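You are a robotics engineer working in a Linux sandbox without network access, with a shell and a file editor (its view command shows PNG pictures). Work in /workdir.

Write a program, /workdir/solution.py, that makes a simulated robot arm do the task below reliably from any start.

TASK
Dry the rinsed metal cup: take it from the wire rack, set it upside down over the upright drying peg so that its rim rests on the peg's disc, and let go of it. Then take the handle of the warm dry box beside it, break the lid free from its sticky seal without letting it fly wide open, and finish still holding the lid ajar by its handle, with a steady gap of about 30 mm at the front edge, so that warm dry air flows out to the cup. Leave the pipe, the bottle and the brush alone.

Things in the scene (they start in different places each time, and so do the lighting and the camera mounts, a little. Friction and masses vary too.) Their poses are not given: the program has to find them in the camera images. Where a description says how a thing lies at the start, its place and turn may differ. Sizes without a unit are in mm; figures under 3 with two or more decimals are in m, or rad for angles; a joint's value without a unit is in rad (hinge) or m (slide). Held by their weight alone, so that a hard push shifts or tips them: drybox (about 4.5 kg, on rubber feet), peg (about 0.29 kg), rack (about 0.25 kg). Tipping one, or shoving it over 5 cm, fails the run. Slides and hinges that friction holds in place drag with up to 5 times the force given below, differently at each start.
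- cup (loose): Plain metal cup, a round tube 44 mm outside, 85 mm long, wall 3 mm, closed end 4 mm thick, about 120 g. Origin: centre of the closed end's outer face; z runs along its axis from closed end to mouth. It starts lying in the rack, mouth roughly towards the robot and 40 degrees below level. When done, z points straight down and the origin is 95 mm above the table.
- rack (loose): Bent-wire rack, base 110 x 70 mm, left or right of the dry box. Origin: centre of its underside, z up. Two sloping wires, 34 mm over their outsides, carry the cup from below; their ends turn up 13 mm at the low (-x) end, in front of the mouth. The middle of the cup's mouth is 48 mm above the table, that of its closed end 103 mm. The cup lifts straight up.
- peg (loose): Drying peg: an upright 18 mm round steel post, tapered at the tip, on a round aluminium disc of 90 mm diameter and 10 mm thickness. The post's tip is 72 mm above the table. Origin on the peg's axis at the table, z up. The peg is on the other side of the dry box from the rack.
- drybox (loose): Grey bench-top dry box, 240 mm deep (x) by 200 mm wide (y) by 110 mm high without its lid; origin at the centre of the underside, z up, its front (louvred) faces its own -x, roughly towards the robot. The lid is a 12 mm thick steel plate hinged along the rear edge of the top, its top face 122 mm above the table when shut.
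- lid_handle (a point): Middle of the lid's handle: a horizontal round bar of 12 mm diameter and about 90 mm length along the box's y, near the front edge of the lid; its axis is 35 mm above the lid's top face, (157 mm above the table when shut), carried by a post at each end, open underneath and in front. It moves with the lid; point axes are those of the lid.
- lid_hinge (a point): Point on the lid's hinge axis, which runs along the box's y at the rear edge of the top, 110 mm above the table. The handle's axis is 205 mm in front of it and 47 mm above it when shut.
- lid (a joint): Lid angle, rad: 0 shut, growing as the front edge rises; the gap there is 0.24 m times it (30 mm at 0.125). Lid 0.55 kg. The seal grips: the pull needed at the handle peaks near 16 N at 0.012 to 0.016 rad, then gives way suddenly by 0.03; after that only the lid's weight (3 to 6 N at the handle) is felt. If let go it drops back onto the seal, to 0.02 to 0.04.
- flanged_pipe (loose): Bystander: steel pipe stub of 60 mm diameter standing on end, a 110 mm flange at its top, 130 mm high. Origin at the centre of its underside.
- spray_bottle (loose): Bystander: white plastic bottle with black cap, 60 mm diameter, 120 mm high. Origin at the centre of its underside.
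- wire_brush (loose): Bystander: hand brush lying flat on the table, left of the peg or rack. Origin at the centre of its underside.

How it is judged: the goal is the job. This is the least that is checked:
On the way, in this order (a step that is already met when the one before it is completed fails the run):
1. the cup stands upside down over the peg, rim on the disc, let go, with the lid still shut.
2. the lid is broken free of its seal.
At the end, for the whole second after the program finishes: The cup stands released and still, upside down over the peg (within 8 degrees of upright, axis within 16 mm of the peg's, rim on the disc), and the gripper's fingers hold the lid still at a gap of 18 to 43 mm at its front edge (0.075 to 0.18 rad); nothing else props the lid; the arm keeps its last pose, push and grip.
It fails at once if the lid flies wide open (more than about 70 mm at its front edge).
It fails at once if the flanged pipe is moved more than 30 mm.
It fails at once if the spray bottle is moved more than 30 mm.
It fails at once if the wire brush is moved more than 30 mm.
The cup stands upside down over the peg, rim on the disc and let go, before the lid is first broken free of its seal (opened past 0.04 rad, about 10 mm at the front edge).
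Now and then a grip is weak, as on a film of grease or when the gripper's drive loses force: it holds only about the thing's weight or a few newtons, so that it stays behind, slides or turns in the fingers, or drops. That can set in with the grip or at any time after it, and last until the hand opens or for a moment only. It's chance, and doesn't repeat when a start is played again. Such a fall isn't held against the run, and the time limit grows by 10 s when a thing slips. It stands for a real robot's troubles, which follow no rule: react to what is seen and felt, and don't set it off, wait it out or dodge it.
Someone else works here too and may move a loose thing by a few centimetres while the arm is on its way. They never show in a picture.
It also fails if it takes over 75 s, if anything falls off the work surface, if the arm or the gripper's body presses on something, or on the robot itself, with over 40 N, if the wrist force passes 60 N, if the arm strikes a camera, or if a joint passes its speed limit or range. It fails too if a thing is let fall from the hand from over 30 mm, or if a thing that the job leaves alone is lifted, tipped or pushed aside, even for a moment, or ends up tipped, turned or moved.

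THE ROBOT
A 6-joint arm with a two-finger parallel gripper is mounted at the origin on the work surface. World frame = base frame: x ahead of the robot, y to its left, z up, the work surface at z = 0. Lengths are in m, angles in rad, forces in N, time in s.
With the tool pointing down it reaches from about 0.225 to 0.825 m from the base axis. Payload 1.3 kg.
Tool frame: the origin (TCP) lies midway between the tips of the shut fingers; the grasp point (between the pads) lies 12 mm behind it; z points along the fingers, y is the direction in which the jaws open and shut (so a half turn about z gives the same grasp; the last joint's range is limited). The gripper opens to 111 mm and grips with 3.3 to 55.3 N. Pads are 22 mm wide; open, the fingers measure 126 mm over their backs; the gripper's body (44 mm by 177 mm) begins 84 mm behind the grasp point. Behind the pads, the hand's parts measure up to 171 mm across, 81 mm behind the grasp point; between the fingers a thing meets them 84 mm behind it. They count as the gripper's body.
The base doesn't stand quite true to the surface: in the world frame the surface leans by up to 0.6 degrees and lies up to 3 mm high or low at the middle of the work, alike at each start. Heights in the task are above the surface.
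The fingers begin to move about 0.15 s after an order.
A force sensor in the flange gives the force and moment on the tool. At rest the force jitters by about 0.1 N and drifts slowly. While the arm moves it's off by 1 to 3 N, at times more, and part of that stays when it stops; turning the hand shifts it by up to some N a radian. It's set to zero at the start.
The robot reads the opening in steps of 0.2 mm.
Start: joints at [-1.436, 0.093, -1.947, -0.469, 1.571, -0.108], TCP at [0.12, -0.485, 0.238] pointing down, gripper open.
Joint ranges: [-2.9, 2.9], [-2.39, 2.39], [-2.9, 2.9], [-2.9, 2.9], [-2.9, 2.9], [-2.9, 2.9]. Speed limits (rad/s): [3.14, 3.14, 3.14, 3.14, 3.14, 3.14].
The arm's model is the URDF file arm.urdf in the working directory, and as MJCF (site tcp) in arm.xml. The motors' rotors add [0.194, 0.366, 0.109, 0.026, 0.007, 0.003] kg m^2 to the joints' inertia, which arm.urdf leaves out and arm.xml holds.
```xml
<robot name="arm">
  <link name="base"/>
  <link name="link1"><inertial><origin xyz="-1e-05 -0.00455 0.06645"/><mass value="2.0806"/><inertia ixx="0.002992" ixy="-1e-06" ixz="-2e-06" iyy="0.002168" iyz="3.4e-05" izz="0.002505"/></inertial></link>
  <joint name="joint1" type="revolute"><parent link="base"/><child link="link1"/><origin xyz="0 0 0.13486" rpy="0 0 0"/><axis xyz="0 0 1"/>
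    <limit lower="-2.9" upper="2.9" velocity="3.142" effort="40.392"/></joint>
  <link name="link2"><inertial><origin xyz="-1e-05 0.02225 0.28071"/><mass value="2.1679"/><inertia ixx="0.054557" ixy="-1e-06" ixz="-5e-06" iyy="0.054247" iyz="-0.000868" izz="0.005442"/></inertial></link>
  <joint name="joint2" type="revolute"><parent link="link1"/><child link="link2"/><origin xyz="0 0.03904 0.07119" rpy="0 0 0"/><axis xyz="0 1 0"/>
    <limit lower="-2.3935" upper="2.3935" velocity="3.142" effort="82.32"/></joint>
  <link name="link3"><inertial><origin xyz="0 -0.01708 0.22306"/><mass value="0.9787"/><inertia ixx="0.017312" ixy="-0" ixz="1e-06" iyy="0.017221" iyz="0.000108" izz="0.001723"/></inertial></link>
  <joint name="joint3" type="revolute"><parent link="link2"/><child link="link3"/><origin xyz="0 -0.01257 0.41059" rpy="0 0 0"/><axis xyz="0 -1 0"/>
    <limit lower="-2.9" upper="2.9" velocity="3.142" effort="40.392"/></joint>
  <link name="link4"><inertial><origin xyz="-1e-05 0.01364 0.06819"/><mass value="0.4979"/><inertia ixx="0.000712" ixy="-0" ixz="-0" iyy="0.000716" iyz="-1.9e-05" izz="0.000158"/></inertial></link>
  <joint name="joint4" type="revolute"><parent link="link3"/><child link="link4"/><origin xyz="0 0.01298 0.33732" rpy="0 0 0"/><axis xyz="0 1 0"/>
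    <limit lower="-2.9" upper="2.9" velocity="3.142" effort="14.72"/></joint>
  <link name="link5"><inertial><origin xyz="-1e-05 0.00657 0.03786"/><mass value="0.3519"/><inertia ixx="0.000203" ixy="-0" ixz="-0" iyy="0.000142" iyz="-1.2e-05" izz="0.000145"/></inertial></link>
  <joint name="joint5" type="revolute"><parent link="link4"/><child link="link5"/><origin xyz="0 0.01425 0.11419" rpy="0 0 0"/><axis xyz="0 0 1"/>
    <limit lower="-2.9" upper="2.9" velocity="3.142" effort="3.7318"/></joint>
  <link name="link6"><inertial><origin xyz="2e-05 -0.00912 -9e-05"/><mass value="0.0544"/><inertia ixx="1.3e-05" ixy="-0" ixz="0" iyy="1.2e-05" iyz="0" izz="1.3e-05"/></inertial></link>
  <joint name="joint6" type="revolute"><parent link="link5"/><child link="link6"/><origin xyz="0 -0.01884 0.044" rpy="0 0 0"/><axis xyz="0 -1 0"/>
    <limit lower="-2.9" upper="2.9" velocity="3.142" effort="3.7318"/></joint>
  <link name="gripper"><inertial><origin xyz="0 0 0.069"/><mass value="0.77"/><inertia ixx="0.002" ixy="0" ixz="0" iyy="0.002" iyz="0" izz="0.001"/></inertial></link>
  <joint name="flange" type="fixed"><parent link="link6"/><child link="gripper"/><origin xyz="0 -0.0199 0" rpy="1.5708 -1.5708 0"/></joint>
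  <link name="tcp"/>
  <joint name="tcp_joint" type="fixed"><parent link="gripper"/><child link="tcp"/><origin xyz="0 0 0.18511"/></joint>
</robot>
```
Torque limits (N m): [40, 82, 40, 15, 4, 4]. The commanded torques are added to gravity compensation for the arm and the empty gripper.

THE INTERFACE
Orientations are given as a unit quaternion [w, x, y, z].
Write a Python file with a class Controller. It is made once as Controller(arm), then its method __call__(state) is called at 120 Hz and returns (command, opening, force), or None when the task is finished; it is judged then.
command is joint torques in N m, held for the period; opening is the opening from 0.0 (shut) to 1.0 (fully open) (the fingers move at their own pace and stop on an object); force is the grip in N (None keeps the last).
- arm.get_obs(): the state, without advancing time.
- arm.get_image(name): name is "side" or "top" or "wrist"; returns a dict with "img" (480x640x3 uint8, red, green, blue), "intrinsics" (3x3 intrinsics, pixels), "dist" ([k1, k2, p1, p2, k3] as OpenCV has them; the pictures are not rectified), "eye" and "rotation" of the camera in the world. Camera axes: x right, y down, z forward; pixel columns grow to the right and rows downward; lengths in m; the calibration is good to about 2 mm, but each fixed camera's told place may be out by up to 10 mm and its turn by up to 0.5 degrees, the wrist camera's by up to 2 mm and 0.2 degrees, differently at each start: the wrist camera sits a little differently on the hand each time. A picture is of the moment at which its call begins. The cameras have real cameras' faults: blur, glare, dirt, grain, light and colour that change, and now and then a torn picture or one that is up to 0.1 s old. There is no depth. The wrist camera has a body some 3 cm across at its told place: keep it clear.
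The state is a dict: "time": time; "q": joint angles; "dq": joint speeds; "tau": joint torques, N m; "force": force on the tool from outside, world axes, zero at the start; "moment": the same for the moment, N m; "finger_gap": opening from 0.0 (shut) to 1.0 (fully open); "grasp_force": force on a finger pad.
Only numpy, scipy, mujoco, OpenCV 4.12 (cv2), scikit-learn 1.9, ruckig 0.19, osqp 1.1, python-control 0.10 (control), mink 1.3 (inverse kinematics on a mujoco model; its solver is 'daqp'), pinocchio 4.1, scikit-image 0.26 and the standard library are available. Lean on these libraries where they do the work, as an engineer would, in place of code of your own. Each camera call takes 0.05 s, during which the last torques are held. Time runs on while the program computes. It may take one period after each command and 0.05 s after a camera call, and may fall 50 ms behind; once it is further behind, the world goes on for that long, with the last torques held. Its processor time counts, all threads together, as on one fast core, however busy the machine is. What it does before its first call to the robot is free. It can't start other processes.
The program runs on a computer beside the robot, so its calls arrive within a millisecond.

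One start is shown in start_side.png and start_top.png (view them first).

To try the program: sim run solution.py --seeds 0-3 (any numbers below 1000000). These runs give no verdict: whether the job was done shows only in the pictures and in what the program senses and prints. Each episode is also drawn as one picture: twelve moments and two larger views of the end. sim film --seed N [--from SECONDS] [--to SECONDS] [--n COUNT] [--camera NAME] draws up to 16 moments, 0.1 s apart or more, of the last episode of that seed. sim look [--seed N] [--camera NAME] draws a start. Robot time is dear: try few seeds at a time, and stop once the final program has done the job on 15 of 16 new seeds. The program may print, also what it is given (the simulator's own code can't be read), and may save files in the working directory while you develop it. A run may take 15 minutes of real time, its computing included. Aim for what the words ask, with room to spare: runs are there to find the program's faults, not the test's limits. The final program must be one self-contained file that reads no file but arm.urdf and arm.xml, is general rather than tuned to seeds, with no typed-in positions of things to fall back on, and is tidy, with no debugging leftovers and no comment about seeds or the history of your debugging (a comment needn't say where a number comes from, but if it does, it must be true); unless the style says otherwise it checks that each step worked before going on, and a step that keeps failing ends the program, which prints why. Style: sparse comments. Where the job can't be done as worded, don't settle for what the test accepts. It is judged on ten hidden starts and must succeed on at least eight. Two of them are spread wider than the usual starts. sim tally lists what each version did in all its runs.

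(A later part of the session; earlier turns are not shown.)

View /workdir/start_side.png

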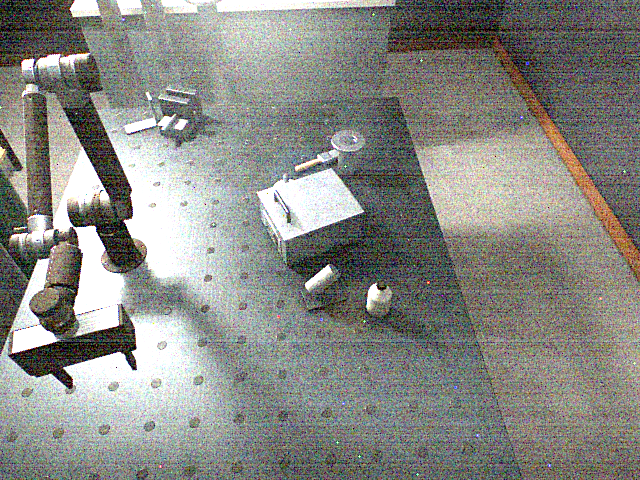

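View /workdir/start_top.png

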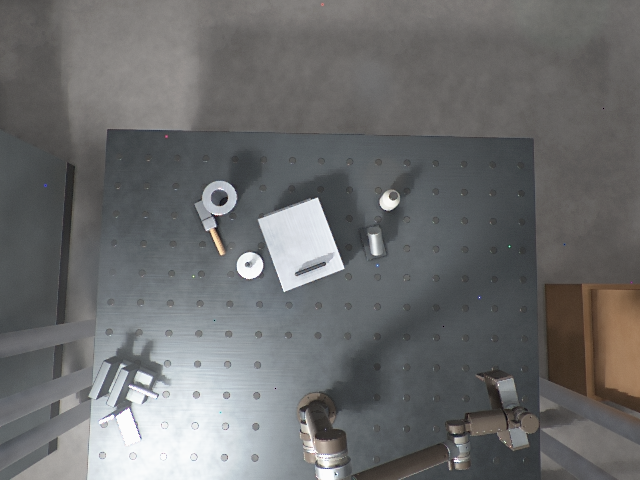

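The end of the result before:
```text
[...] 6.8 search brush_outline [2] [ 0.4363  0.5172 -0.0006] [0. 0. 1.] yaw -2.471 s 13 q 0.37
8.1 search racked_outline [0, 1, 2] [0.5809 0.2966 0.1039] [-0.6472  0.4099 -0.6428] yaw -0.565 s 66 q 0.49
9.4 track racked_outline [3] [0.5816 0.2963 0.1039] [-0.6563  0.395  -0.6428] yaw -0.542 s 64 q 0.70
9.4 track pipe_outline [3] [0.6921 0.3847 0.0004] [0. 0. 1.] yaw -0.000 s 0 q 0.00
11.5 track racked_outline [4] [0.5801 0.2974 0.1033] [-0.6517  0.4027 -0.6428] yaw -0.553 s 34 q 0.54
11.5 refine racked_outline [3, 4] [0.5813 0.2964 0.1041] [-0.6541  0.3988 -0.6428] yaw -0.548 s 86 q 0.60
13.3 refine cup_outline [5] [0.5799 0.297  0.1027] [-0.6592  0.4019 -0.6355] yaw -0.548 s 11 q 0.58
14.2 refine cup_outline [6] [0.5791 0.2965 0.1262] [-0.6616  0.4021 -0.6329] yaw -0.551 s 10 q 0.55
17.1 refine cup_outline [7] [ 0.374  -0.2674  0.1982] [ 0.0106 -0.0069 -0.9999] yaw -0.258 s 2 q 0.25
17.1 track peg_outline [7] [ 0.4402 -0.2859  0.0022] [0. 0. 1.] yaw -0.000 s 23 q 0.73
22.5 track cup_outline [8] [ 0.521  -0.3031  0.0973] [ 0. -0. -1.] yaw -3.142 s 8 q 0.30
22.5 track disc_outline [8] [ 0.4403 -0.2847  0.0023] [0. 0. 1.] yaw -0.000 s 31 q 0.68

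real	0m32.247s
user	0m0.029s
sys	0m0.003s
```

View /workdir/m.png

View /workdir/p.png

View /workdir/pics/film_17_0.png

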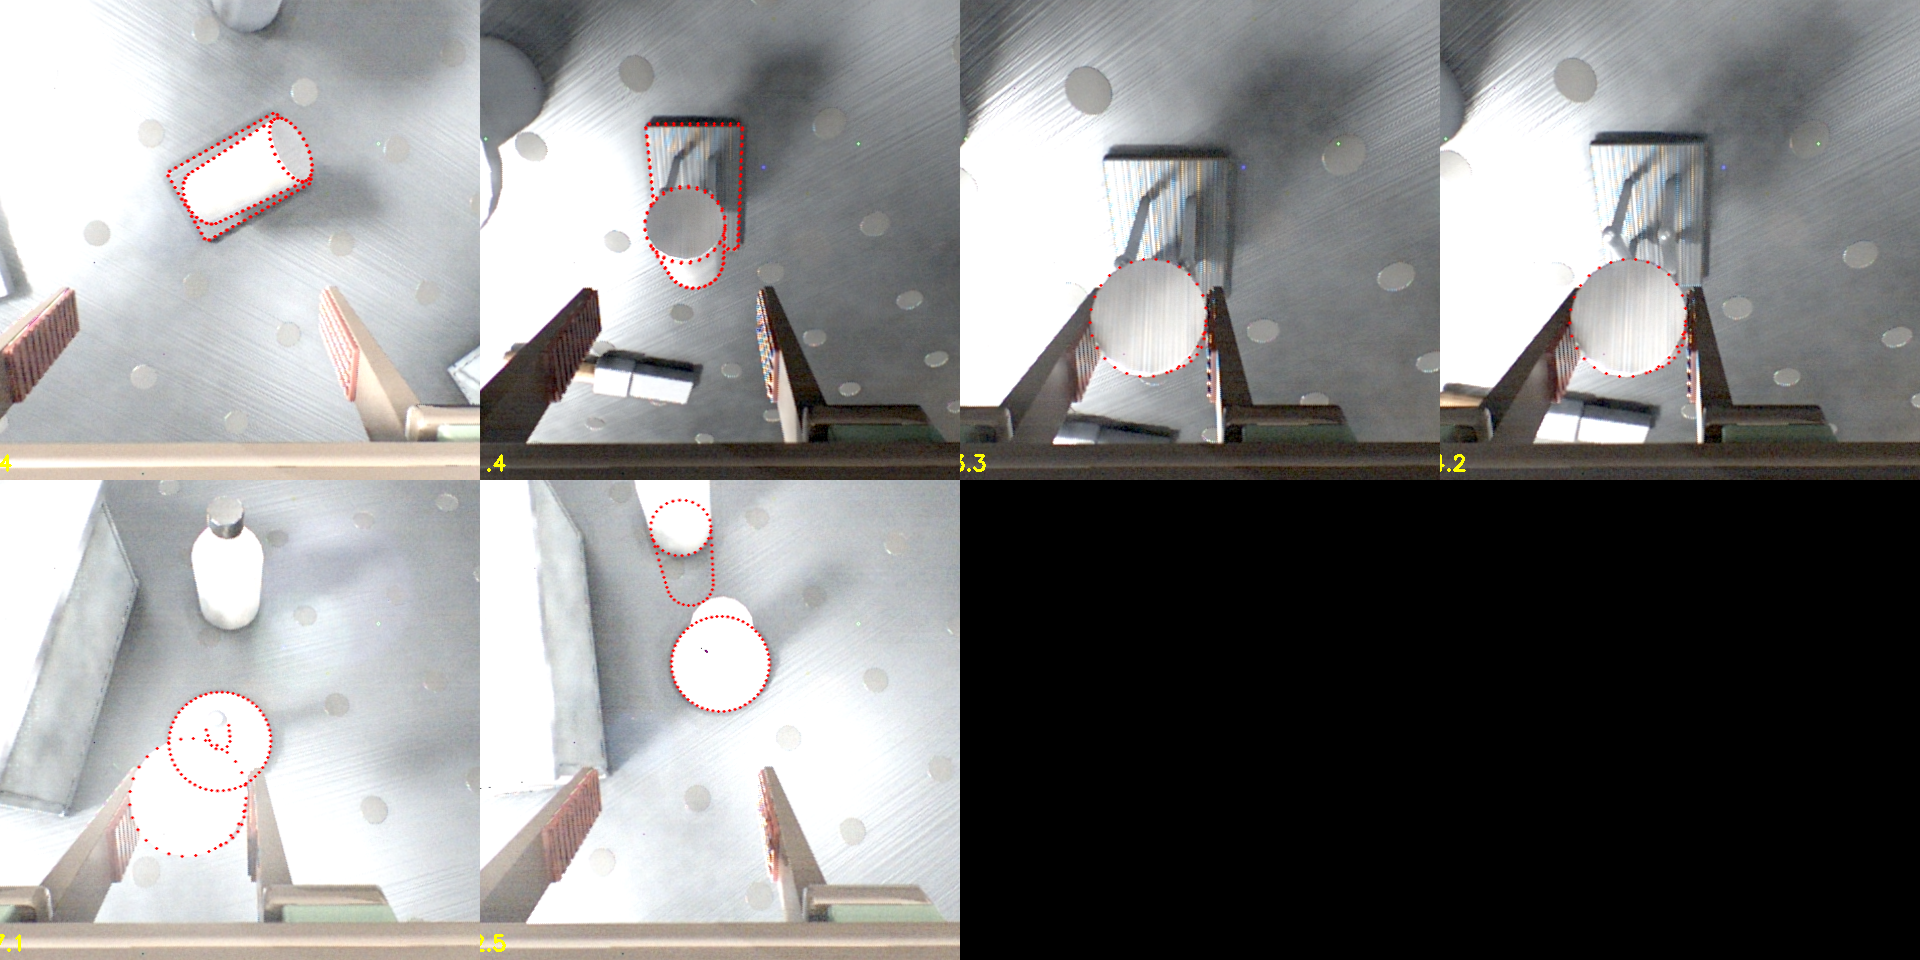

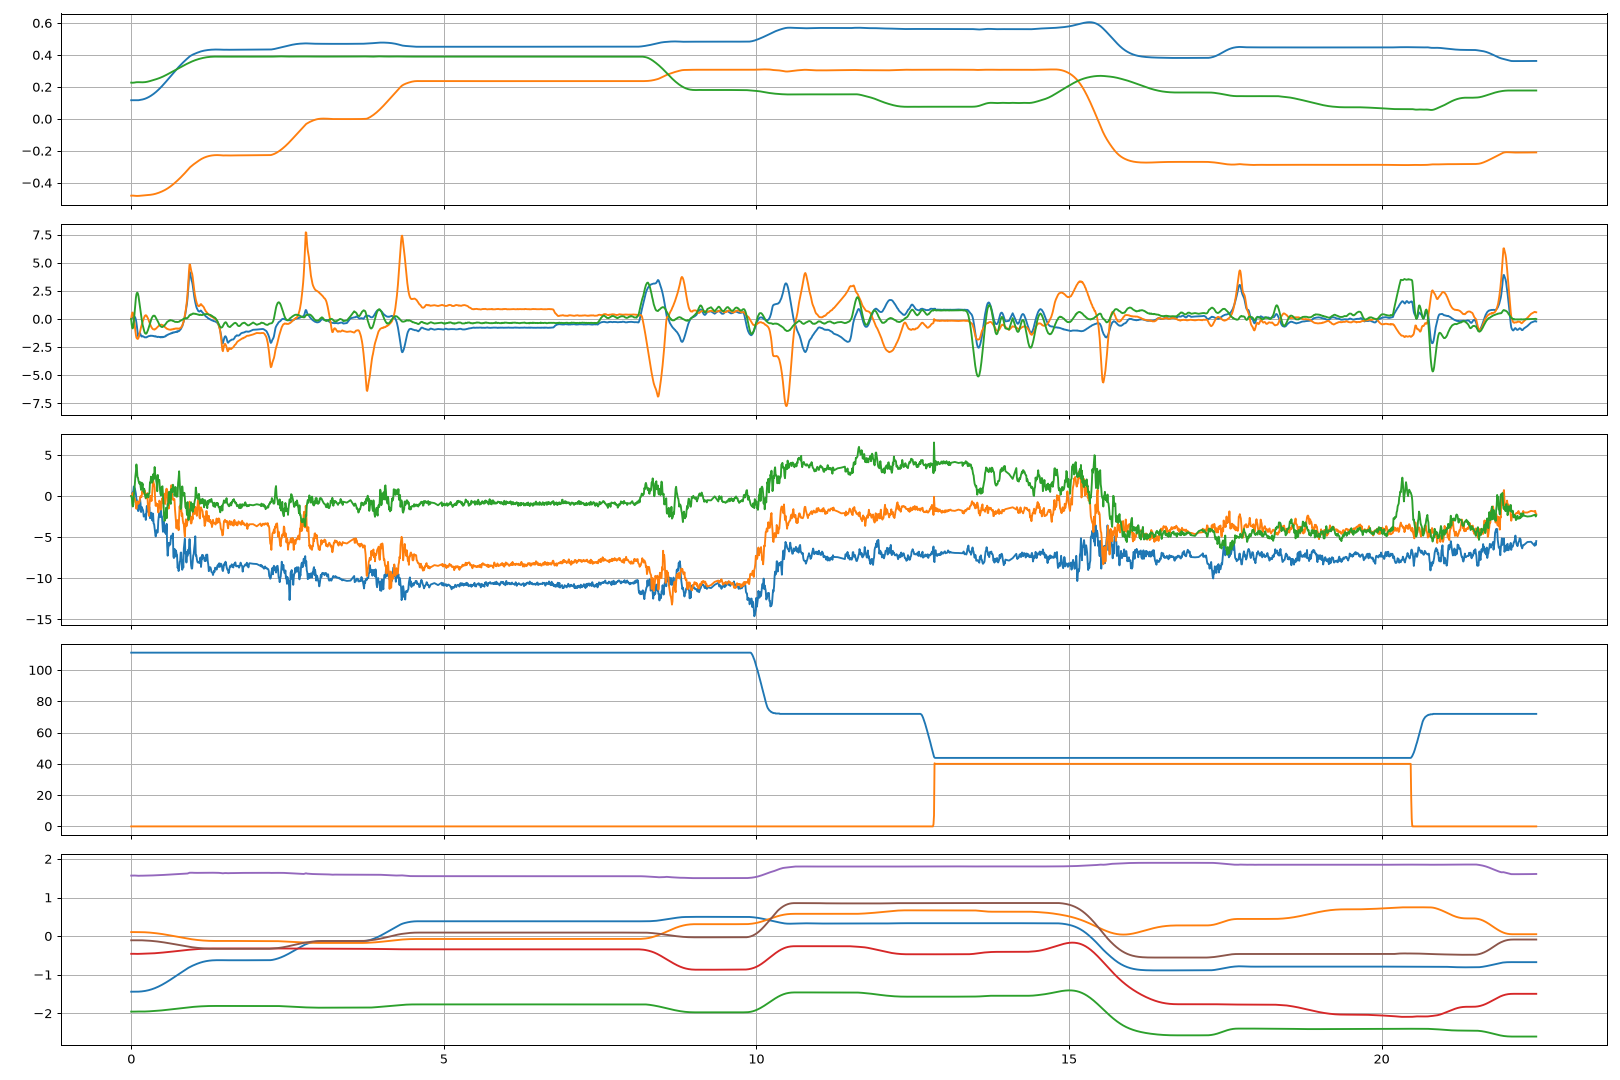

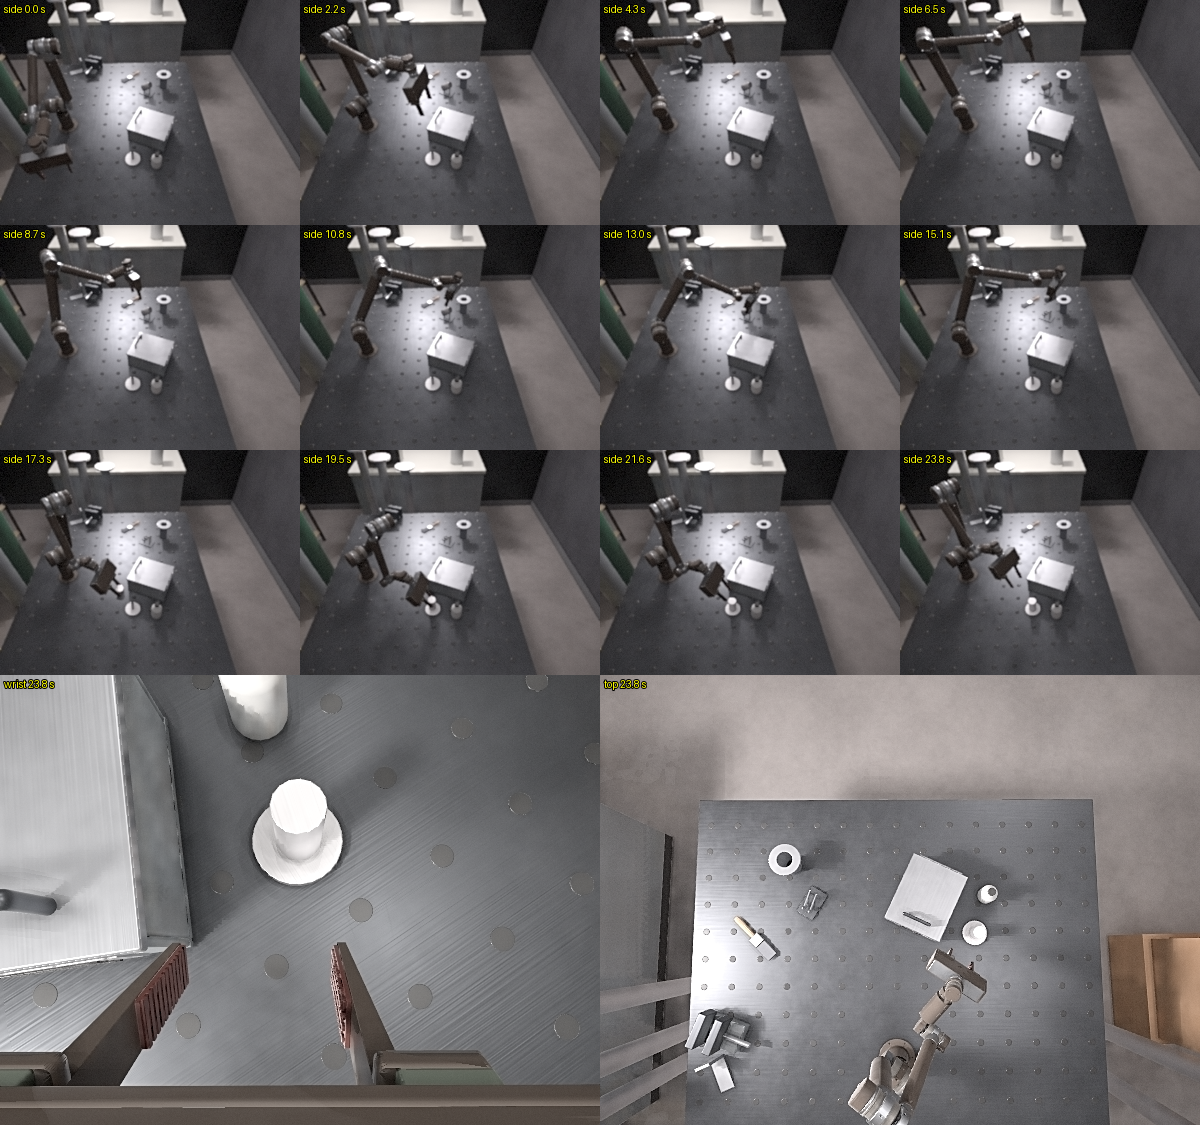

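```bash
cd /workdir; python - <<'E'
s=open('part1.py').read()
s=s.replace("""self.K, self.dist)
        yield
""","""self.K, self.dist)
        self.burnt = cv2.erode((self.grey > 248).astype(np.uint8), np.ones((3, 3), np.uint8))
        yield
""")
s=s.replace("""cv2.INTER_NEAREST).all(1)
""","""cv2.INTER_NEAREST).all(1)
        seen &= ~cv2.remap(self.burnt, at, None, cv2.INTER_NEAREST).all(1)
""")
s=s.replace("def search(views, outline, stances, centre, half, freedom, allowed=None, keep=4):","def search(views, outline, stances, centre, half, freedom, allowed=None, keep=4, accept=None):")
s=s.replace("    fits, tried = [Pose(np.zeros(3), np.eye(3), -np.inf)], []","    fits, tried = [], []")
s=s.replace("    return max(fits, key=lambda pose: pose.score)","    return best_of(filter(accept, fits))")
s=s.replace("def on_table(",'''def best_of(fits):
    return max(fits, key=lambda pose: pose.score, default=Pose(np.zeros(3), np.eye(3), -np.inf))


def on_table(''')
s=s.replace('''def on_table(yaw=0.3):
    return np.diag([0.03, 0.03, 0.004, 0, 0, yaw])''','''def on_table(yaw=0.3, height=0.004):
    return np.diag([0.03, 0.03, height, 0, 0, yaw])''')
a=s.index("    support, count = 0.0, 0"); b=s.index("def best_of")
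s=s[:a]+'''    pose = judge(views, outline, pose)
    pose.score -= 0.5 * total @ total
    return pose


'''+s[b:]
s=s.replace("def refine(",'''def judge(views, outline, pose):
    """The pose with its score (amount of edge support) and quality (supported share of the visible outline)."""
    support, count = 0.0, 0
    for view in views:
        error, strength, seen = view.match(*view.trace(outline, pose)[1:], 2.5)
        support += (strength * np.exp(-(error / 1.5) ** 4)).sum()
        count += seen.sum()
    return Pose(pose.p, pose.R, support - 0.2 * count, support / (count + 5))


def refine(''')
s=s.replace("def with_cup(",'''def held_outline(eye):
    """The cup in the hand. Seen nearly end on, its far rim cannot be told from the near one."""
    if np.hypot(eye[0], eye[1]) < 1.4 * CUP_R:
        return arc(CUP_R, 0, count=56)
    return cylinder(eye, CUP_R, 0, CUP_L, 0.0025)


def with_cup(''')
s=s.replace("def peg_outline(",'''def seated_outline(eye):
    return with_cup(eye, arc(DISC_R, CUP_L, count=56))


def peg_outline(''') if 0 else s
open('part1.py','w').write(s)

s=open('part2.py').read()
s=s.replace('''on_table(0.3 * (len(turns) > 1)) * [1, 1, 0.25, 1, 1, 1]''','on_table(0.3 * (len(turns) > 1), 0.001)')
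s=s.replace('''        self.held = None

    def run''','''        self.held = None
        self.first_views = []
        self.handle_grip = None

    def run''')
s=s.replace('''        # The table's height is well known, so the hand may come nearer to it than to things.
        return min((distance_to(things, points) - radii).min(), 3 * (points[:, 2] - radii).min())''','''        distances = distance_to({"base": Pose.flat(0, 0), **things}, points)
        # The table's height is well known, so the hand may come nearer to it than to things.
        return min((distances - radii).min(), 3 * (points[:, 2] - radii).min())''')
s=s.replace("self.find_things(views))\n","self.find_things(views))\n        self.first_views = views\n")
s=s.replace("max(0.4, 2.1 * np.sqrt(length), swing)","max(0.5, 2.3 * np.sqrt(length), 1.15 * swing)")
s=s.replace('''    def set_down_options''','''    def find_cup(self):
        """Find the cup again, however it lies: first where it was last known, then further afield."""
        self.robot.opening = STROKE
        last = self.cup(CUP_L / 2 * Z) * [1, 1, 0]
        for stations in (None, [(-0.55, 0.49), (0, 0.47), (0.55, 0.49)], [(-0.9, 0.3), (0, 0.3), (0.9, 0.3)],
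                         [(-0.95, 0.55), (-0.3, 0.65), (0.3, 0.65), (0.95, 0.55)]):
            if stations:
                views = yield from self.overview(stations)
            else:
                views = [(yield from self.look_at(last, 0.48 * Z))]
            guess = yield from self.robot.think(self.spot_cup(views))
            if convincing(guess, 0.42) and (yield from self.inspect_cup(guess)):
                return
        raise Failure("the cup is nowhere to be seen")

    def spot_cup(self, views):
        box, area = self.things["box"], ((0.5, 0), (0.4, 0.72))

        def stances(level):
            lying = [cup_stance(yaw, 0, level + CUP_R) for yaw in np.arange(0, np.pi, np.pi / 20)]
            return [cup_stance(0, np.pi / 2, level + CUP_L / 2 + 0.004), *lying]

        def is_new(fit):
            return judge(self.first_views, cup_outline, fit).quality < 0.6 * fit.quality

        for name in self.things.keys() & {"pipe", "bottle", "brush"}:
            hide_thing(views, name, self.things[name])
        in_rack = yield from track(views, racked_outline, self.things["rack"] @ RACKED, np.arange(-2, 3) * 0.12)
        in_rack = judge(views, cup_outline, in_rack)
        if convincing(in_rack, 0.5):
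            return in_rack
        on_lid = yield from search(views, cup_outline, stances(LID_H), box.p, (0.16, 0.16), on_table(),
                                   lambda points: (np.abs(box.local(points)[:, :2]) < [0.12, 0.1]).all(1))
        hide_thing(views, "box", box)
        loose = yield from search(views, cup_outline, stances(0), *area, ANY_WAY, keep=10, accept=is_new)
        return best_of([in_rack, on_lid, loose])

    def inspect_cup(self, cup):
        """Confirm a guess from beyond both of its ends, and tell the mouth from the closed end."""
        axis = cup.R[:, 2]
        along = unit(axis * [1, 1, 0] if abs(axis[2]) < 0.9 else np.cross(Z, cup.p))
        along *= np.sign(along @ (self.robot.tool.p - cup.p))
        views = []
        for side in (1, -1):
            views.append((yield from self.look_at(cup(CUP_L / 2 * Z), 0.3 * Z + 0.15 * side * along)))
            cup = yield from self.robot.think(track(views[-1:], cup_outline, cup, np.arange(-2, 3) * 0.12))
            if cup.quality < 0.3:
                return False
        cup = yield from self.robot.think(refine(views, cup_outline, cup, ANY_WAY, (12, 9, 6, 4, 3, 2, 2)))
        if not convincing(cup, 0.42):
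            return False
        ends = [cup, cup @ Pose(CUP_L * Z, DOWN)]
        if abs(cup.R[2, 2]) > 0.35:
            cup = max(ends, key=lambda end: end.p[2])
        else:
            cup = min(ends, key=lambda end: hollowness(views, end))
        racked = self.things["rack"] @ RACKED
        self.racked = apart(cup, racked) < 0.06 and abs(cup.p[2] - racked.p[2]) < 0.006 and \\
            abs(cup.R[2, 2] - racked.R[2, 2]) < 0.1
        slope = CUP_SLOPE if self.racked else np.arcsin(-cup.R[2, 2])
        self.note_cup(cup_stance(bearing(-cup.R[:, 2]), slope, 0).shifted(cup(CUP_L / 2 * Z)))
        return True

    def set_down_options''')
s=s.replace("def hide_thing",'''def hollowness(views, end):
    """How unevenly an end of the cup is shaded: the closed end is flat, the mouth shows the curved inside."""
    view = min(views, key=lambda view: unit(end.local(view.camera.p))[2])
    face = np.vstack([arc(radius, 0, count=24)[:, :3] for radius in (0.005, 0.009, 0.013, 0.016)])
    shades = cv2.remap(cv2.blur(view.grey, (3, 3)), view.project(end(face))[None].astype(np.float32), None,
                       cv2.INTER_LINEAR)
    return np.log(shades + 20).std()


def hide_thing''')
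a=s.index("        self.held = robot.tool.inv() @ self.cup"); b=s.index("    def let_go")
s=s[:a]+'''        self.held = robot.tool.inv() @ self.cup
        yield from robot.think(self.measure_slip((yield from robot.look())))
        yield from robot.slide(grasp.shifted(0.022 * Z), 0.5)
        slip = yield from robot.think(self.measure_slip((yield from robot.look())))
        if slip > 0.005 or not robot.grips(2 * CUP_R):
            if robot.touches(2 * CUP_R):
                sunk = (grasp @ self.held)(CUP_L / 2 * Z)[2] - self.cup(CUP_L / 2 * Z)[2]
                yield from robot.slide(grasp.shifted(np.clip(-sunk, 0, 0.022) * Z), 0.6, 6)
            yield from self.let_go(CUP_OPENING)
            raise Setback("the cup slipped as it was lifted")

    def measure_slip(self, view):
        """Update where the cup sits between the pads, and return how far it has moved."""
        tool = view.camera @ self.robot.camera.inv()
        cup = tool @ self.held
        x, y, z = tool.R.T
        freedom = np.array([[*0.01 * x, 0, 0, 0], [*0.002 * y, 0, 0, 0], [*0.005 * z, 0, 0, 0], [0, 0, 0, *0.04 * y]])
        fit = yield from refine([view], held_outline, cup, freedom)
        if fit.quality < 0.45 or np.linalg.norm(fit.p - cup.p) > 0.003:
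            ticks = np.arange(-0.02, 0.0201, 0.001)
            offsets, guesses, fits = corners(ticks, [0], ticks) @ tool.R.T, [], []
            for turn in np.arange(-1.2, 1.21, 0.08):
                for sink in (0, 0.025):
                    guess = cup.shifted(sink * cup.R[:, 2]).turned(turn * y, tool(-PAD * Z))
                    scores = view.sweep(held_outline, guess, offsets)
                    guesses.append(Pose(guess.p + offsets[scores.argmax()], guess.R, scores.max()))
                    yield
            for guess in sorted(guesses, key=lambda pose: -pose.score)[:8]:
                fits.append((yield from refine([view], held_outline, guess, freedom)))
            if best_of(fits).score > fit.score + 6:
                fit = best_of(fits)
        if not convincing(fit):
            return 0.0
        self.held = tool.inv() @ fit
        return np.linalg.norm(fit.p - cup.p)

'''+s[b:]
a=s.index("    def place(self)"); b=s.index("class Controller")
s=s[:a]+'''    def check_held(self):
        if not self.robot.touches(2 * CUP_R):
            self.cup, self.held = self.robot.last_grip @ self.held, None
            raise Setback("the cup dropped")

    def plan_set_down(self):
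        _, goal, q = yield from self.robot.think(self.set_down_options(self.held))
        if goal is None:
            raise Failure("there is no room for the hand at the peg")
        return goal, q

    def place(self):
        robot = self.robot
        for _ in range(3):
            goal, q = yield from self.plan_set_down()
            yield from self.travel(self.lookout(goal, q))
            view = yield from robot.look()
            self.check_held()
            if (yield from robot.think(self.measure_slip(view))) > 0.005:
                print(f"{robot.time:.1f} s: the cup has slid in the fingers")
            view.hide((robot.tool @ self.held)(CUP_HULL))
            peg = yield from robot.think(track([view], peg_outline, self.things["peg"]))
            if not convincing(peg):
                view = yield from self.look_at(self.things["peg"].p, 0.42 * Z)
                peg = yield from robot.think(track([view], peg_outline, self.things["peg"]))
            if convincing(peg):
                break
        else:
            raise Failure("the peg is no longer to be seen")
        if apart(peg, self.things["peg"]) > 0.008:
            print(f"{robot.time:.1f} s: the peg has been moved")
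        self.things["peg"] = peg
        yield from robot.think(self.refresh(view))
        goal, q = yield from self.plan_set_down()
        yield from self.travel(self.kin.nearest(goal.shifted(0.08 * Z), q))
        yield from self.lower_cup(goal)
        self.cup, self.racked = robot.tool @ self.held, False
        yield from self.let_go(CUP_OPENING)

    def lower_cup(self, goal):
        robot, ahead = self.robot, unit(goal.R[:, 0] * [1, 1, 0])
        for shift in (0, 0.009, -0.009):
            spot = goal.shifted(shift * ahead)
            if shift:
                yield from robot.slide(spot.shifted(0.08 * Z), 0.4)
            yield from robot.settle()
            self.check_held()
            if not (yield from robot.slide(spot.shifted(0.006 * Z), 1.4, 6)):
                yield from robot.slide(spot.shifted(-0.014 * Z), 1.0, 4.5)
            if robot.tool.p[2] < spot.p[2] + 0.025:
                return
            print(f"{robot.time:.1f} s: the cup caught on the peg's tip")
            yield from robot.slide(spot.shifted(0.08 * Z), 0.5)
        raise Setback("the cup does not go over the peg")

    def seated(self):
        peg = self.things["peg"]
        return (apart(self.cup, peg) < 0.014 and self.cup.R[2, 2] < -0.98
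                and abs(self.cup.p[2] - peg.p[2] - DISC_H - CUP_L) < 0.007)

    def check_placed(self):
        peg = self.things["peg"]
        outward = unit((peg.p - self.things["box"].p) * [1, 1, 0])
        for turn in (np.pi, 0, np.pi / 2):
            offset = 0.32 * Z + 0.13 * rot(turn * Z) @ outward
            view = yield from self.look_at(peg.p + 0.06 * Z, offset)
            hide_thing([view], "box", self.things["box"])
            expected = Pose(peg.p + (DISC_H + CUP_L) * Z, DOWN)
            self.cup = yield from self.robot.think(
                search([view], cup_outline, [Pose(expected.p[2] * Z, DOWN)], peg.p, (0.02, 0.02), on_table(0),
                       lambda points: np.linalg.norm((points - peg.p)[:, :2], axis=1) < 0.014))
            if self.cup.quality > 0.38 and self.seated():
                return
        raise Setback("the cup is not seen standing over the peg")

    # ---- the lid

    def lid_at(self, angle):
        box = self.things["box"]
        return box.turned(angle * box.R[:, 1], box(HINGE))

    def measure_lid(self):
        view, box, fits = (yield from self.robot.look()), self.things["box"], []
        for angle in np.arange(0, 0.17, 0.04):
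            lid = self.lid_at(angle)
            swing = np.array([[*np.cross(box.R[:, 1], lid.p - box(HINGE)), *box.R[:, 1]]])
            fits.append((yield from self.robot.think(refine([view], lid_outline, lid, 0.1 * swing))))
        lid = best_of(fits)
        return rotvec(box.R.T @ lid.R)[1] if lid.quality > 0.35 else None

    def approach_handle(self):
        robot, turns = self.robot, np.arange(-5, 6) * 0.05
        for _ in range(3):
            robot.opening = STROKE
            above = yield from self.look_at(self.things["box"](HANDLE + 0.04 * X), 0.3 * Z)
            box = yield from robot.think(track([above], lid_outline, self.things["box"], turns))
            if not convincing(box):
                raise Setback("the dry box is not where it was seen")
            self.things["box"] = box
            grips = [Pose(HANDLE - 0.018 * Z, rot(-0.06 * Y) @ rot(turn * Z) @ DOWN) for turn in (-np.pi / 2, np.pi / 2)]
            grip = max(grips, key=lambda grip: (box @ grip).R[:, 0] @ box(HANDLE))
            q = self.kin.solve((box @ grip).shifted(0.06 * Z))
            if q is None:
                raise Failure("the handle is out of reach")
            robot.opening = BAR_OPENING
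            yield from self.travel(q)
            near = yield from robot.look()
            fit = yield from robot.think(track([near], lid_outline, box, turns))
            if not convincing(fit) or np.linalg.norm(fit(HANDLE) - box(HANDLE)) < 0.008:
                self.things["box"] = yield from robot.think(refine([above, near], lid_outline, box, on_table()))
                return self.things["box"] @ grip
            print(f"{robot.time:.1f} s: the dry box has been moved")
        raise Setback("the dry box does not stay put")

    def open_lid(self, attempt):
        robot, fresh = self.robot, self.handle_grip is None
        grip = (yield from self.approach_handle()) if fresh else self.handle_grip
        self.handle_grip = None

        def grip_at(angle):
            return grip.shifted(self.lid_at(angle)(HANDLE) - self.lid_at(0)(HANDLE))

        yield from robot.settle()
        if (yield from robot.slide(grip, 0.9, 10)) or not (yield from robot.close(BAR_D, BAR_GRIP)):
            yield from self.let_go(BAR_OPENING)
            raise Setback("the fingers missed the handle")
        self.handle_grip, lead = grip, 0.0
        if fresh:
            view = yield from robot.look()
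            self.things["box"] = yield from robot.think(
                refine([view], lid_outline, self.things["box"], on_table(0.05, 0.001)))
        else:
            lead = np.clip((yield from self.measure_lid()) or 0.0, 0, 0.04)
        if not (yield from self.raise_lid(grip_at, lead)):
            if robot.touches(BAR_D):
                yield from robot.slide(grip_at(0.035 - lead), 1.0, 10)
            yield from self.let_go(BAR_OPENING)
            raise Setback("the handle slipped")

    def raise_lid(self, grip_at, lead):
        """Pull slowly along the lid's arc. The lid's angle exceeds that of the hand by lead."""
        robot = self.robot
        for angle, duration in ((0.065, 1.6), (AJAR, 0.9)):
            if (yield from robot.slide(grip_at(angle - lead), duration, 40, lambda: not robot.touches(BAR_D))):
                return False
        for _ in range(3):
            yield from robot.wait(0.3)
            angle = yield from self.measure_lid()
            if angle is None or not robot.grips(BAR_D):
                return False
            if abs(angle - AJAR) < 0.012:
                print(f"{robot.time:.1f} s: holding the lid {240 * angle:.0f} mm ajar")
                return True
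            lead += angle - AJAR
            if not -0.04 < lead < 0.06:
                return False
            yield from robot.slide(grip_at(AJAR - lead), 0.6, 30)
        return False


'''+s[b:]
open('part2.py','w').write(s)
s=open('part1.py').read()
s=s.replace("LID_H = 0.122","LID_H, BAR_D = 0.122, 0.012").replace("0.006, -0.04, 0.04, 0.006","BAR_D / 2, -0.04, 0.04, 0.005")
s=s.replace('SOLIDS = {\n','SOLIDS = {\n    "base": [((0, 0, 0.13), (0.07, 0.13))],\n')
s=s.replace("        return abs(self.gap - width) < 0.004\n","        return self.touches(width)\n")
s=s.replace('''    def sense(self, state):
        self.state = state
        self.history.append(state)
''','''    def touches(self, width):
        return abs(self.gap - width) < 0.004

    def grips(self, width):
        return self.touches(width) and np.mean([state["grasp_force"] for state in self.history]) > self.grip / 2

    def sense(self, state):
        self.state = state
        self.history.append(state)
        if self.opening == 0 and self.touches(2 * CUP_R):
            self.last_grip = self.tool
''').replace("        self.camera = None\n","        self.camera = None\n        self.last_grip = None\n")
open('part1.py','w').write(s)
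E
cat part1.py part2.py > solution.py; rm part1.py part2.py
cat > go.sh <<'E'
cat solution.py devtail.py $2 > dev.py; sim run dev.py --seeds $1 | grep -v printed: | sed 's/(forces smoothed.*limit)//' | tee out.txt
E
time bash go.sh 0-3; for i in $(grep -oP 'ID \K\d+' out.txt | head -2); do python show.py $i | tail -n +8; done
```

```text
seed 0: ran (64.28 s, 0.05 s of it while the program computed)
  peaks : {'wrist_N': 31.08, 'joint_speed': 0.54}
    35.3 s: the handle slipped
    42.0 s: the handle slipped
    49.0 s: the handle slipped
    55.8 s: the handle slipped
    63.0 s: the handle slipped
    63.0 s: stopping: holding the lid ajar failed 5 times
    ID 70770
seed 1: ran (57.13 s, 0.12 s of it while the program computed)
  peaks : {'wrist_N': 19.79, 'joint_speed': 0.54}
    35.4 s: the handle slipped
    43.4 s: the handle slipped
    50.6 s: the handle slipped
    55.8 s: holding the lid 28 mm ajar
    ID 50943
seed 2: ran (35.17 s, 0.05 s of it while the program computed)
  peaks : {'wrist_N': 18.61, 'joint_speed': 0.55}; upsets: ['peg was moved 19 mm at 17.7 s']
    18.7 s: the peg has been moved
    33.9 s: holding the lid 33 mm ajar
    ID 95484
seed 3: ran (37.18 s, 0.06 s of it while the program computed)
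  peaks : {'wrist_N': 15.73, 'joint_speed': 0.54}; upsets: ['peg was moved 25 mm at 16.1 s']
    19.8 s: the peg has been moved
    35.8 s: holding the lid 30 mm ajar
    ID 51362
seed 0 drawn, picture: /workdir/pics/film_21_0.png
seed 1 drawn, picture: /workdir/pics/film_21_1.png
seed 2 drawn, picture: /workdir/pics/film_21_2.png
seed 3 drawn, picture: /workdir/pics/film_21_3.png
4 run
10.0 track racked_outline [3] [0.5815 0.2963 0.1038] [-0.6556  0.3962 -0.6428] yaw -0.544 s 63 q 0.70
10.0 track pipe_outline [3] [0.6922 0.3847 0.0003] [0. 0. 1.] yaw -0.000 s 0 q 0.00
12.0 track racked_outline [4] [0.5799 0.2973 0.1033] [-0.6509  0.4039 -0.6428] yaw -0.555 s 34 q 0.55
12.0 refine racked_outline [3, 4] [0.5811 0.2963 0.104 ] [-0.6532  0.4001 -0.6428] yaw -0.550 s 86 q 0.60
13.9 refine held_outline [5] [0.5794 0.2968 0.1026] [-0.6538  0.4007 -0.6418] yaw -0.550 s 17 q 0.62
14.8 refine held_outline [6] [0.5782 0.2971 0.1228] [-0.6548  0.3999 -0.6413] yaw -0.553 s 16 q 0.58
18.1 refine held_outline [7] [ 0.374  -0.2675  0.1987] [ 0.0009 -0.0044 -1.    ] yaw -0.259 s 9 q 0.52
18.1 track peg_outline [7] [ 0.4404 -0.2858  0.0022] [0. 0. 1.] yaw -0.000 s 25 q 0.84
18.1 track lid_outline [7] [ 0.5617 -0.1072  0.0029] [0. 0. 1.] yaw -0.430 s 10 q 0.61
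18.2 track bottle_outline [7] [ 0.5795 -0.3288  0.0031] [0. 0. 1.] yaw -0.000 s 35 q 0.65
25.0 search cup_outline [8] [ 0.4431 -0.2868  0.0973] [ 0. -0. -1.] yaw -3.142 s 8 q 0.50
26.3 track lid_outline [9] [ 0.5632 -0.1028  0.0037] [0. 0. 1.] yaw -0.431 s 68 q 0.90
28.3 track lid_outline [10] [ 0.5639 -0.1026  0.0019] [0. 0. 1.] yaw -0.436 s 63 q 0.76
28.3 refine lid_outline [9, 10] [ 0.5635 -0.1026  0.0021] [0. 0. 1.] yaw -0.435 s 124 q 0.80
30.2 refine lid_outline [11] [ 0.5637 -0.1032  0.0018] [0. 0. 1.] yaw -0.444 s 30 q 0.81
33.4 refine lid_outline [12] [ 0.5553 -0.0993  0.0119] [ 0.0759 -0.0361  0.9965] yaw -0.444 s 36 q 0.73
33.4 refine lid_outline [12] [ 0.5558 -0.0995  0.0118] [ 0.0735 -0.0349  0.9967] yaw -0.444 s 33 q 0.69
33.4 refine lid_outline [12] [ 0.5562 -0.0997  0.0116] [ 0.0713 -0.0339  0.9969] yaw -0.444 s 31 q 0.66
33.4 refine lid_outline [12] [ 0.5559 -0.0996  0.0117] [ 0.0725 -0.0345  0.9968] yaw -0.444 s 33 q 0.68
33.4 refine lid_outline [12] [ 0.5544 -0.0988  0.0136] [ 0.0863 -0.041   0.9954] yaw -0.444 s 31 q 0.66
37.3 refine lid_outline [13] [ 0.5613 -0.1021  0.0046] [ 0.0213 -0.0101  0.9997] yaw -0.444 s 18 q 0.58
37.3 refine lid_outline [13] [ 0.561 -0.102  0.005] [ 0.0243 -0.0116  0.9996] yaw -0.444 s 19 q 0.60
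37.3 refine lid_outline [13] [ 0.5592 -0.1011  0.0072] [ 0.0408 -0.0194  0.999 ] yaw -0.444 s 18 q 0.60
37.3 refine lid_outline [13] [ 0.5577 -0.1004  0.009 ] [ 0.0544 -0.0258  0.9982] yaw -0.444 s 16 q 0.55
37.3 refine lid_outline [13] [ 0.5555 -0.0993  0.0118] [ 0.0744 -0.0353  0.9966] yaw -0.444 s 14 q 0.49
40.5 refine lid_outline [14] [ 0.5618 -0.1024  0.004 ] [ 0.0168 -0.008   0.9998] yaw -0.444 s 18 q 0.55
40.5 refine lid_outline [14] [ 0.5613 -0.1021  0.0047] [ 0.0216 -0.0103  0.9997] yaw -0.444 s 18 q 0.55
40.5 refine lid_outline [14] [ 0.5604 -0.1017  0.0055] [ 0.0288 -0.0137  0.9995] yaw -0.444 s 18 q 0.55
40.5 refine lid_outline [14] [ 0.5531 -0.0982  0.0161] [ 0.1026 -0.0488  0.9935] yaw -0.444 s 11 q 0.43
40.5 refine lid_outline [14] [ 0.5501 -0.0968  0.0209] [ 0.1346 -0.064   0.9888] yaw -0.444 s 8 q 0.34
44.1 refine lid_outline [15] [ 0.5619 -0.1024  0.0039] [ 0.0159 -0.0076  0.9998] yaw -0.444 s 16 q 0.55
44.1 refine lid_outline [15] [ 0.5615 -0.1022  0.0044] [ 0.0199 -0.0095  0.9998] yaw -0.444 s 16 q 0.57
44.1 refine lid_outline [15] [ 0.5606 -0.1018  0.0053] [ 0.0274 -0.013   0.9995] yaw -0.444 s 16 q 0.57
44.1 refine lid_outline [15] [ 0.558  -0.1005  0.0086] [ 0.0514 -0.0244  0.9984] yaw -0.444 s 12 q 0.49
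44.1 refine lid_outline [15] [ 0.5509 -0.0972  0.0195] [ 0.1255 -0.0597  0.9903] yaw -0.444 s 0 q 0.18
47.2 refine lid_outline [16] [ 0.5578 -0.1005  0.0088] [ 0.0532 -0.0253  0.9983] yaw -0.444 s 26 q 0.64
47.2 refine lid_outline [16] [ 0.5584 -0.1007  0.0085] [ 0.0496 -0.0236  0.9985] yaw -0.444 s 23 q 0.61
47.2 refine lid_outline [16] [ 0.5568 -0.1     0.0107] [ 0.0649 -0.0309  0.9974] yaw -0.444 s 18 q 0.52
47.2 refine lid_outline [16] [ 0.5555 -0.0994  0.0124] [ 0.0771 -0.0367  0.9963] yaw -0.444 s 18 q 0.50
47.2 refine lid_outline [16] [ 0.5523 -0.0979  0.0171] [ 0.1094 -0.052   0.9926] yaw -0.444 s 15 q 0.46
51.0 refine lid_outline [17] [ 0.5611 -0.102   0.0048] [ 0.0228 -0.0108  0.9997] yaw -0.444 s 17 q 0.57
51.0 refine lid_outline [17] [ 0.5604 -0.1017  0.0058] [ 0.0301 -0.0143  0.9994] yaw -0.444 s 18 q 0.59
51.0 refine lid_outline [17] [ 0.5591 -0.1011  0.0074] [ 0.0417 -0.0198  0.9989] yaw -0.444 s 19 q 0.60
51.0 refine lid_outline [17] [ 0.5576 -0.1003  0.0092] [ 0.0552 -0.0262  0.9981] yaw -0.444 s 16 q 0.55
51.0 refine lid_outline [17] [ 0.5558 -0.0995  0.0113] [ 0.0713 -0.0339  0.9969] yaw -0.444 s 15 q 0.52
54.2 refine lid_outline [18] [ 0.5624 -0.1026  0.0033] [ 0.0115 -0.0055  0.9999] yaw -0.444 s 15 q 0.52
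54.2 refine lid_outline [18] [ 0.5622 -0.1026  0.0035] [ 0.0128 -0.0061  0.9999] yaw -0.444 s 15 q 0.51
54.2 refine lid_outline [18] [ 0.5608 -0.1019  0.005 ] [ 0.0252 -0.012   0.9996] yaw -0.444 s 14 q 0.50
54.2 refine lid_outline [18] [ 0.5535 -0.0984  0.0155] [ 0.0983 -0.0468  0.9941] yaw -0.444 s 10 q 0.41
54.2 refine lid_outline [18] [ 0.5504 -0.0969  0.0203] [ 0.131  -0.0623  0.9894] yaw -0.444 s 8 q 0.34
57.9 refine lid_outline [19] [ 0.5653 -0.104  -0.0002] [-0.0149  0.0071  0.9999] yaw -0.444 s 15 q 0.64
57.9 refine lid_outline [19] [ 0.5588 -0.1009  0.008 ] [ 0.0458 -0.0217  0.9987] yaw -0.444 s 11 q 0.44
57.9 refine lid_outline [19] [ 0.5579 -0.1005  0.0091] [ 0.0537 -0.0255  0.9982] yaw -0.444 s 11 q 0.45
57.9 refine lid_outline [19] [ 0.5558 -0.0995  0.0119] [ 0.0739 -0.0351  0.9966] yaw -0.444 s 10 q 0.42
57.9 refine lid_outline [19] [ 0.5525 -0.0979  0.0168] [ 0.1078 -0.0512  0.9929] yaw -0.444 s 8 q 0.39
61.0 refine lid_outline [20] [ 0.5577 -0.1004  0.009 ] [ 0.0545 -0.0259  0.9982] yaw -0.444 s 21 q 0.56
61.0 refine lid_outline [20] [ 0.5579 -0.1005  0.0091] [ 0.0536 -0.0255  0.9982] yaw -0.444 s 21 q 0.56
61.0 refine lid_outline [20] [ 0.5576 -0.1003  0.0096] [ 0.0572 -0.0272  0.998 ] yaw -0.444 s 22 q 0.57
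61.0 refine lid_outline [20] [ 0.5569 -0.1     0.0102] [ 0.0625 -0.0297  0.9976] yaw -0.444 s 22 q 0.58
61.0 refine lid_outline [20] [ 0.5499 -0.0967  0.0211] [ 0.1363 -0.0648  0.9886] yaw -0.444 s 10 q 0.37
9.7 track racked_outline [3] [0.5904 0.3656 0.1041] [-0.7488  0.1618 -0.6428] yaw -0.213 s 42 q 0.53
9.7 track pipe_outline [3] [ 0.6912  0.3764 -0.0012] [0. 0. 1.] yaw -0.000 s 10 q 0.53
11.7 track racked_outline [4] [0.5914 0.3659 0.1037] [-0.7474  0.1682 -0.6428] yaw -0.221 s 26 q 0.45
11.7 refine racked_outline [3, 4] [0.5906 0.366  0.1018] [-0.7494  0.1588 -0.6428] yaw -0.209 s 69 q 0.51
13.5 refine held_outline [5] [0.5905 0.3665 0.102 ] [-0.7539  0.1591 -0.6374] yaw -0.208 s 10 q 0.35
13.6 refine held_outline [5] [0.5902 0.3666 0.1016] [-0.7543  0.1592 -0.637 ] yaw -0.208 s 10 q 0.35
13.6 refine held_outline [5] [0.5902 0.3666 0.1016] [-0.7542  0.1591 -0.6371] yaw -0.208 s 10 q 0.35
13.6 refine held_outline [5] [0.5912 0.3662 0.1027] [-0.7934  0.1677 -0.5851] yaw -0.208 s 5 q 0.26
13.6 refine held_outline [5] [0.5907 0.3663 0.102 ] [-0.7927  0.1675 -0.5862] yaw -0.208 s 5 q 0.26
13.6 refine held_outline [5] [0.5882 0.3669 0.1002] [-0.4517  0.0936 -0.8872] yaw -0.209 s 4 q 0.25
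13.6 refine held_outline [5] [0.5877 0.3671 0.0994] [-0.452   0.0937 -0.8871] yaw -0.209 s 4 q 0.25
13.6 refine held_outline [5] [0.5889 0.367  0.0999] [-0.6962  0.1466 -0.7027] yaw -0.208 s 6 q 0.29
13.6 refine held_outline [5] [0.59   0.3662 0.1031] [-0.302   0.0612 -0.9513] yaw -0.209 s -3 q 0.15
14.5 refine held_outline [6] [0.5885 0.3685 0.1225] [-0.7569  0.1555 -0.6347] yaw -0.204 s 19 q 0.49
18.1 refine held_outline [7] [ 0.5324 -0.1956  0.1945] [-0.0058 -0.0034 -1.    ] yaw 0.003 s 32 q 0.71
18.2 track peg_outline [7] [ 0.6005 -0.1965 -0.0006] [0. 0. 1.] yaw -0.000 s 15 q 0.75
18.2 track lid_outline [7] [0.5966 0.0255 0.0019] [0. 0. 1.] yaw -0.152 s 20 q 0.80
18.2 track bottle_outline [7] [ 0.651  -0.4083  0.002 ] [0. 0. 1.] yaw -0.000 s 36 q 0.64
24.6 search cup_outline [8] [ 0.6033 -0.1967  0.0933] [ 0. -0. -1.] yaw -3.142 s 22 q 0.55
26.1 track lid_outline [9] [0.5993 0.0267 0.002 ] [0. 0. 1.] yaw -0.140 s 68 q 0.88
28.1 track lid_outline [10] [0.5984 0.026  0.0014] [0. 0. 1.] yaw -0.140 s 78 q 0.87
28.1 refine lid_outline [9, 10] [0.5987 0.0262 0.001 ] [0. 0. 1.] yaw -0.140 s 142 q 0.88
30.1 refine lid_outline [11] [0.5986 0.0262 0.0004] [0. 0. 1.] yaw -0.141 s 27 q 0.76
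33.2 refine lid_outline [12] [0.5943 0.0268 0.0051] [ 0.0387 -0.0055  0.9992] yaw -0.141 s 15 q 0.40
33.2 refine lid_outline [12] [0.5947 0.0268 0.0049] [ 0.0358 -0.0051  0.9993] yaw -0.141 s 15 q 0.40
33.2 refine lid_outline [12] [0.5938 0.0269 0.0058] [ 0.0435 -0.0062  0.999 ] yaw -0.141 s 14 q 0.39
33.2 refine lid_outline [12] [0.5886 0.0276 0.0124] [ 0.0948 -0.0135  0.9954] yaw -0.141 s 15 q 0.41
33.2 refine lid_outline [12] [0.5844 0.0282 0.0184] [ 0.1393 -0.0198  0.9901] yaw -0.141 s 8 q 0.31
37.4 refine lid_outline [13] [0.5975 0.0264 0.0017] [ 0.0101 -0.0014  0.9999] yaw -0.141 s 11 q 0.42
37.4 refine lid_outline [13] [0.5933 0.027  0.0066] [ 0.0494 -0.007   0.9988] yaw -0.141 s 17 q 0.54
37.4 refine lid_outline [13] [0.5932 0.027  0.0066] [ 0.0499 -0.0071  0.9987] yaw -0.141 s 17 q 0.54
37.4 refine lid_outline [13] [0.5933 0.027  0.0059] [ 0.0461 -0.0065  0.9989] yaw -0.141 s 18 q 0.58
37.4 refine lid_outline [13] [0.5932 0.027  0.005 ] [ 0.0418 -0.0059  0.9991] yaw -0.141 s 21 q 0.63
40.6 refine lid_outline [14] [0.5956 0.0266 0.0037] [ 0.0269 -0.0038  0.9996] yaw -0.141 s 10 q 0.35
40.6 refine lid_outline [14] [0.5924 0.0271 0.0076] [ 0.0575 -0.0082  0.9983] yaw -0.141 s 13 q 0.41
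40.6 refine lid_outline [14] [0.5922 0.0271 0.0078] [ 0.0593 -0.0084  0.9982] yaw -0.141 s 13 q 0.41
40.6 refine lid_outline [14] [0.5915 0.0272 0.0084] [ 0.0646 -0.0092  0.9979] yaw -0.141 s 13 q 0.41
40.6 refine lid_outline [14] [0.5902 0.0274 0.0095] [ 0.075  -0.0106  0.9971] yaw -0.141 s 13 q 0.42
41.8 refine lid_outline [15] [0.5865 0.0279 0.0137] [ 0.1092 -0.0155  0.9939] yaw -0.141 s 15 q 0.38
41.8 refine lid_outline [15] [0.5873 0.0278 0.0137] [ 0.106  -0.015   0.9943] yaw -0.141 s 14 q 0.36
41.8 refine lid_outline [15] [0.5877 0.0277 0.0136] [ 0.104  -0.0148  0.9945] yaw -0.141 s 13 q 0.35
41.8 refine lid_outline [15] [0.5878 0.0277 0.0137] [ 0.1041 -0.0148  0.9945] yaw -0.141 s 13 q 0.35
41.8 refine lid_outline [15] [0.584  0.0283 0.019 ] [ 0.1435 -0.0204  0.9894] yaw -0.141 s 12 q 0.34
45.5 refine lid_outline [16] [ 0.6011  0.0258 -0.0024] [-0.0233  0.0033  0.9997] yaw -0.141 s 14 q 0.48
45.5 refine lid_outline [16] [ 0.6005  0.0259 -0.0021] [-0.0193  0.0027  0.9998] yaw -0.141 s 14 q 0.48
45.5 refine lid_outline [16] [0.5873 0.0278 0.0142] [ 0.1086 -0.0154  0.994 ] yaw -0.141 s 9 q 0.40
45.5 refine lid_outline [16] [0.5861 0.028  0.016 ] [ 0.1215 -0.0172  0.9924] yaw -0.141 s 10 q 0.43
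45.5 refine lid_outline [16] [0.5845 0.0282 0.0183] [ 0.1385 -0.0196  0.9902] yaw -0.141 s 9 q 0.40
48.7 refine lid_outline [17] [0.5897 0.0275 0.0102] [ 0.0807 -0.0115  0.9967] yaw -0.141 s 13 q 0.37
48.7 refine lid_outline [17] [0.5904 0.0274 0.01  ] [ 0.0767 -0.0109  0.997 ] yaw -0.141 s 13 q 0.36
48.7 refine lid_outline [17] [0.5906 0.0273 0.0099] [ 0.0756 -0.0107  0.9971] yaw -0.141 s 13 q 0.36
48.7 refine lid_outline [17] [0.5876 0.0278 0.0139] [ 0.1056 -0.015   0.9943] yaw -0.141 s 12 q 0.35
48.7 refine lid_outline [17] [0.5864 0.0279 0.0153] [ 0.1167 -0.0166  0.993 ] yaw -0.141 s 13 q 0.37
52.6 refine lid_outline [18] [ 0.6009  0.0259 -0.0022] [-0.0216  0.0031  0.9998] yaw -0.141 s 14 q 0.48
52.6 refine lid_outline [18] [ 0.6003  0.026  -0.0018] [-0.0173  0.0025  0.9998] yaw -0.141 s 14 q 0.48
52.6 refine lid_outline [18] [0.5875 0.0278 0.0139] [ 0.1062 -0.0151  0.9942] yaw -0.141 s 10 q 0.44
52.6 refine lid_outline [18] [0.5865 0.0279 0.0155] [ 0.1177 -0.0167  0.9929] yaw -0.141 s 10 q 0.42
52.6 refine lid_outline [18] [0.5839 0.0283 0.0191] [ 0.1444 -0.0205  0.9893] yaw -0.141 s 9 q 0.39
55.8 refine lid_outline [19] [0.59   0.0274 0.0099] [ 0.078  -0.0111  0.9969] yaw -0.141 s 13 q 0.36
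55.8 refine lid_outline [19] [0.5906 0.0273 0.0098] [ 0.0751 -0.0106  0.9971] yaw -0.141 s 13 q 0.36
55.8 refine lid_outline [19] [0.5907 0.0273 0.0098] [ 0.0749 -0.0106  0.9971] yaw -0.141 s 13 q 0.36
55.8 refine lid_outline [19] [0.5874 0.0278 0.0142] [ 0.1079 -0.0153  0.994 ] yaw -0.141 s 12 q 0.35
55.8 refine lid_outline [19] [0.5864 0.0279 0.0153] [ 0.1171 -0.0166  0.993 ] yaw -0.141 s 13 q 0.38

real	1m29.885s
user	0m0.031s
sys	0m0.011s
```

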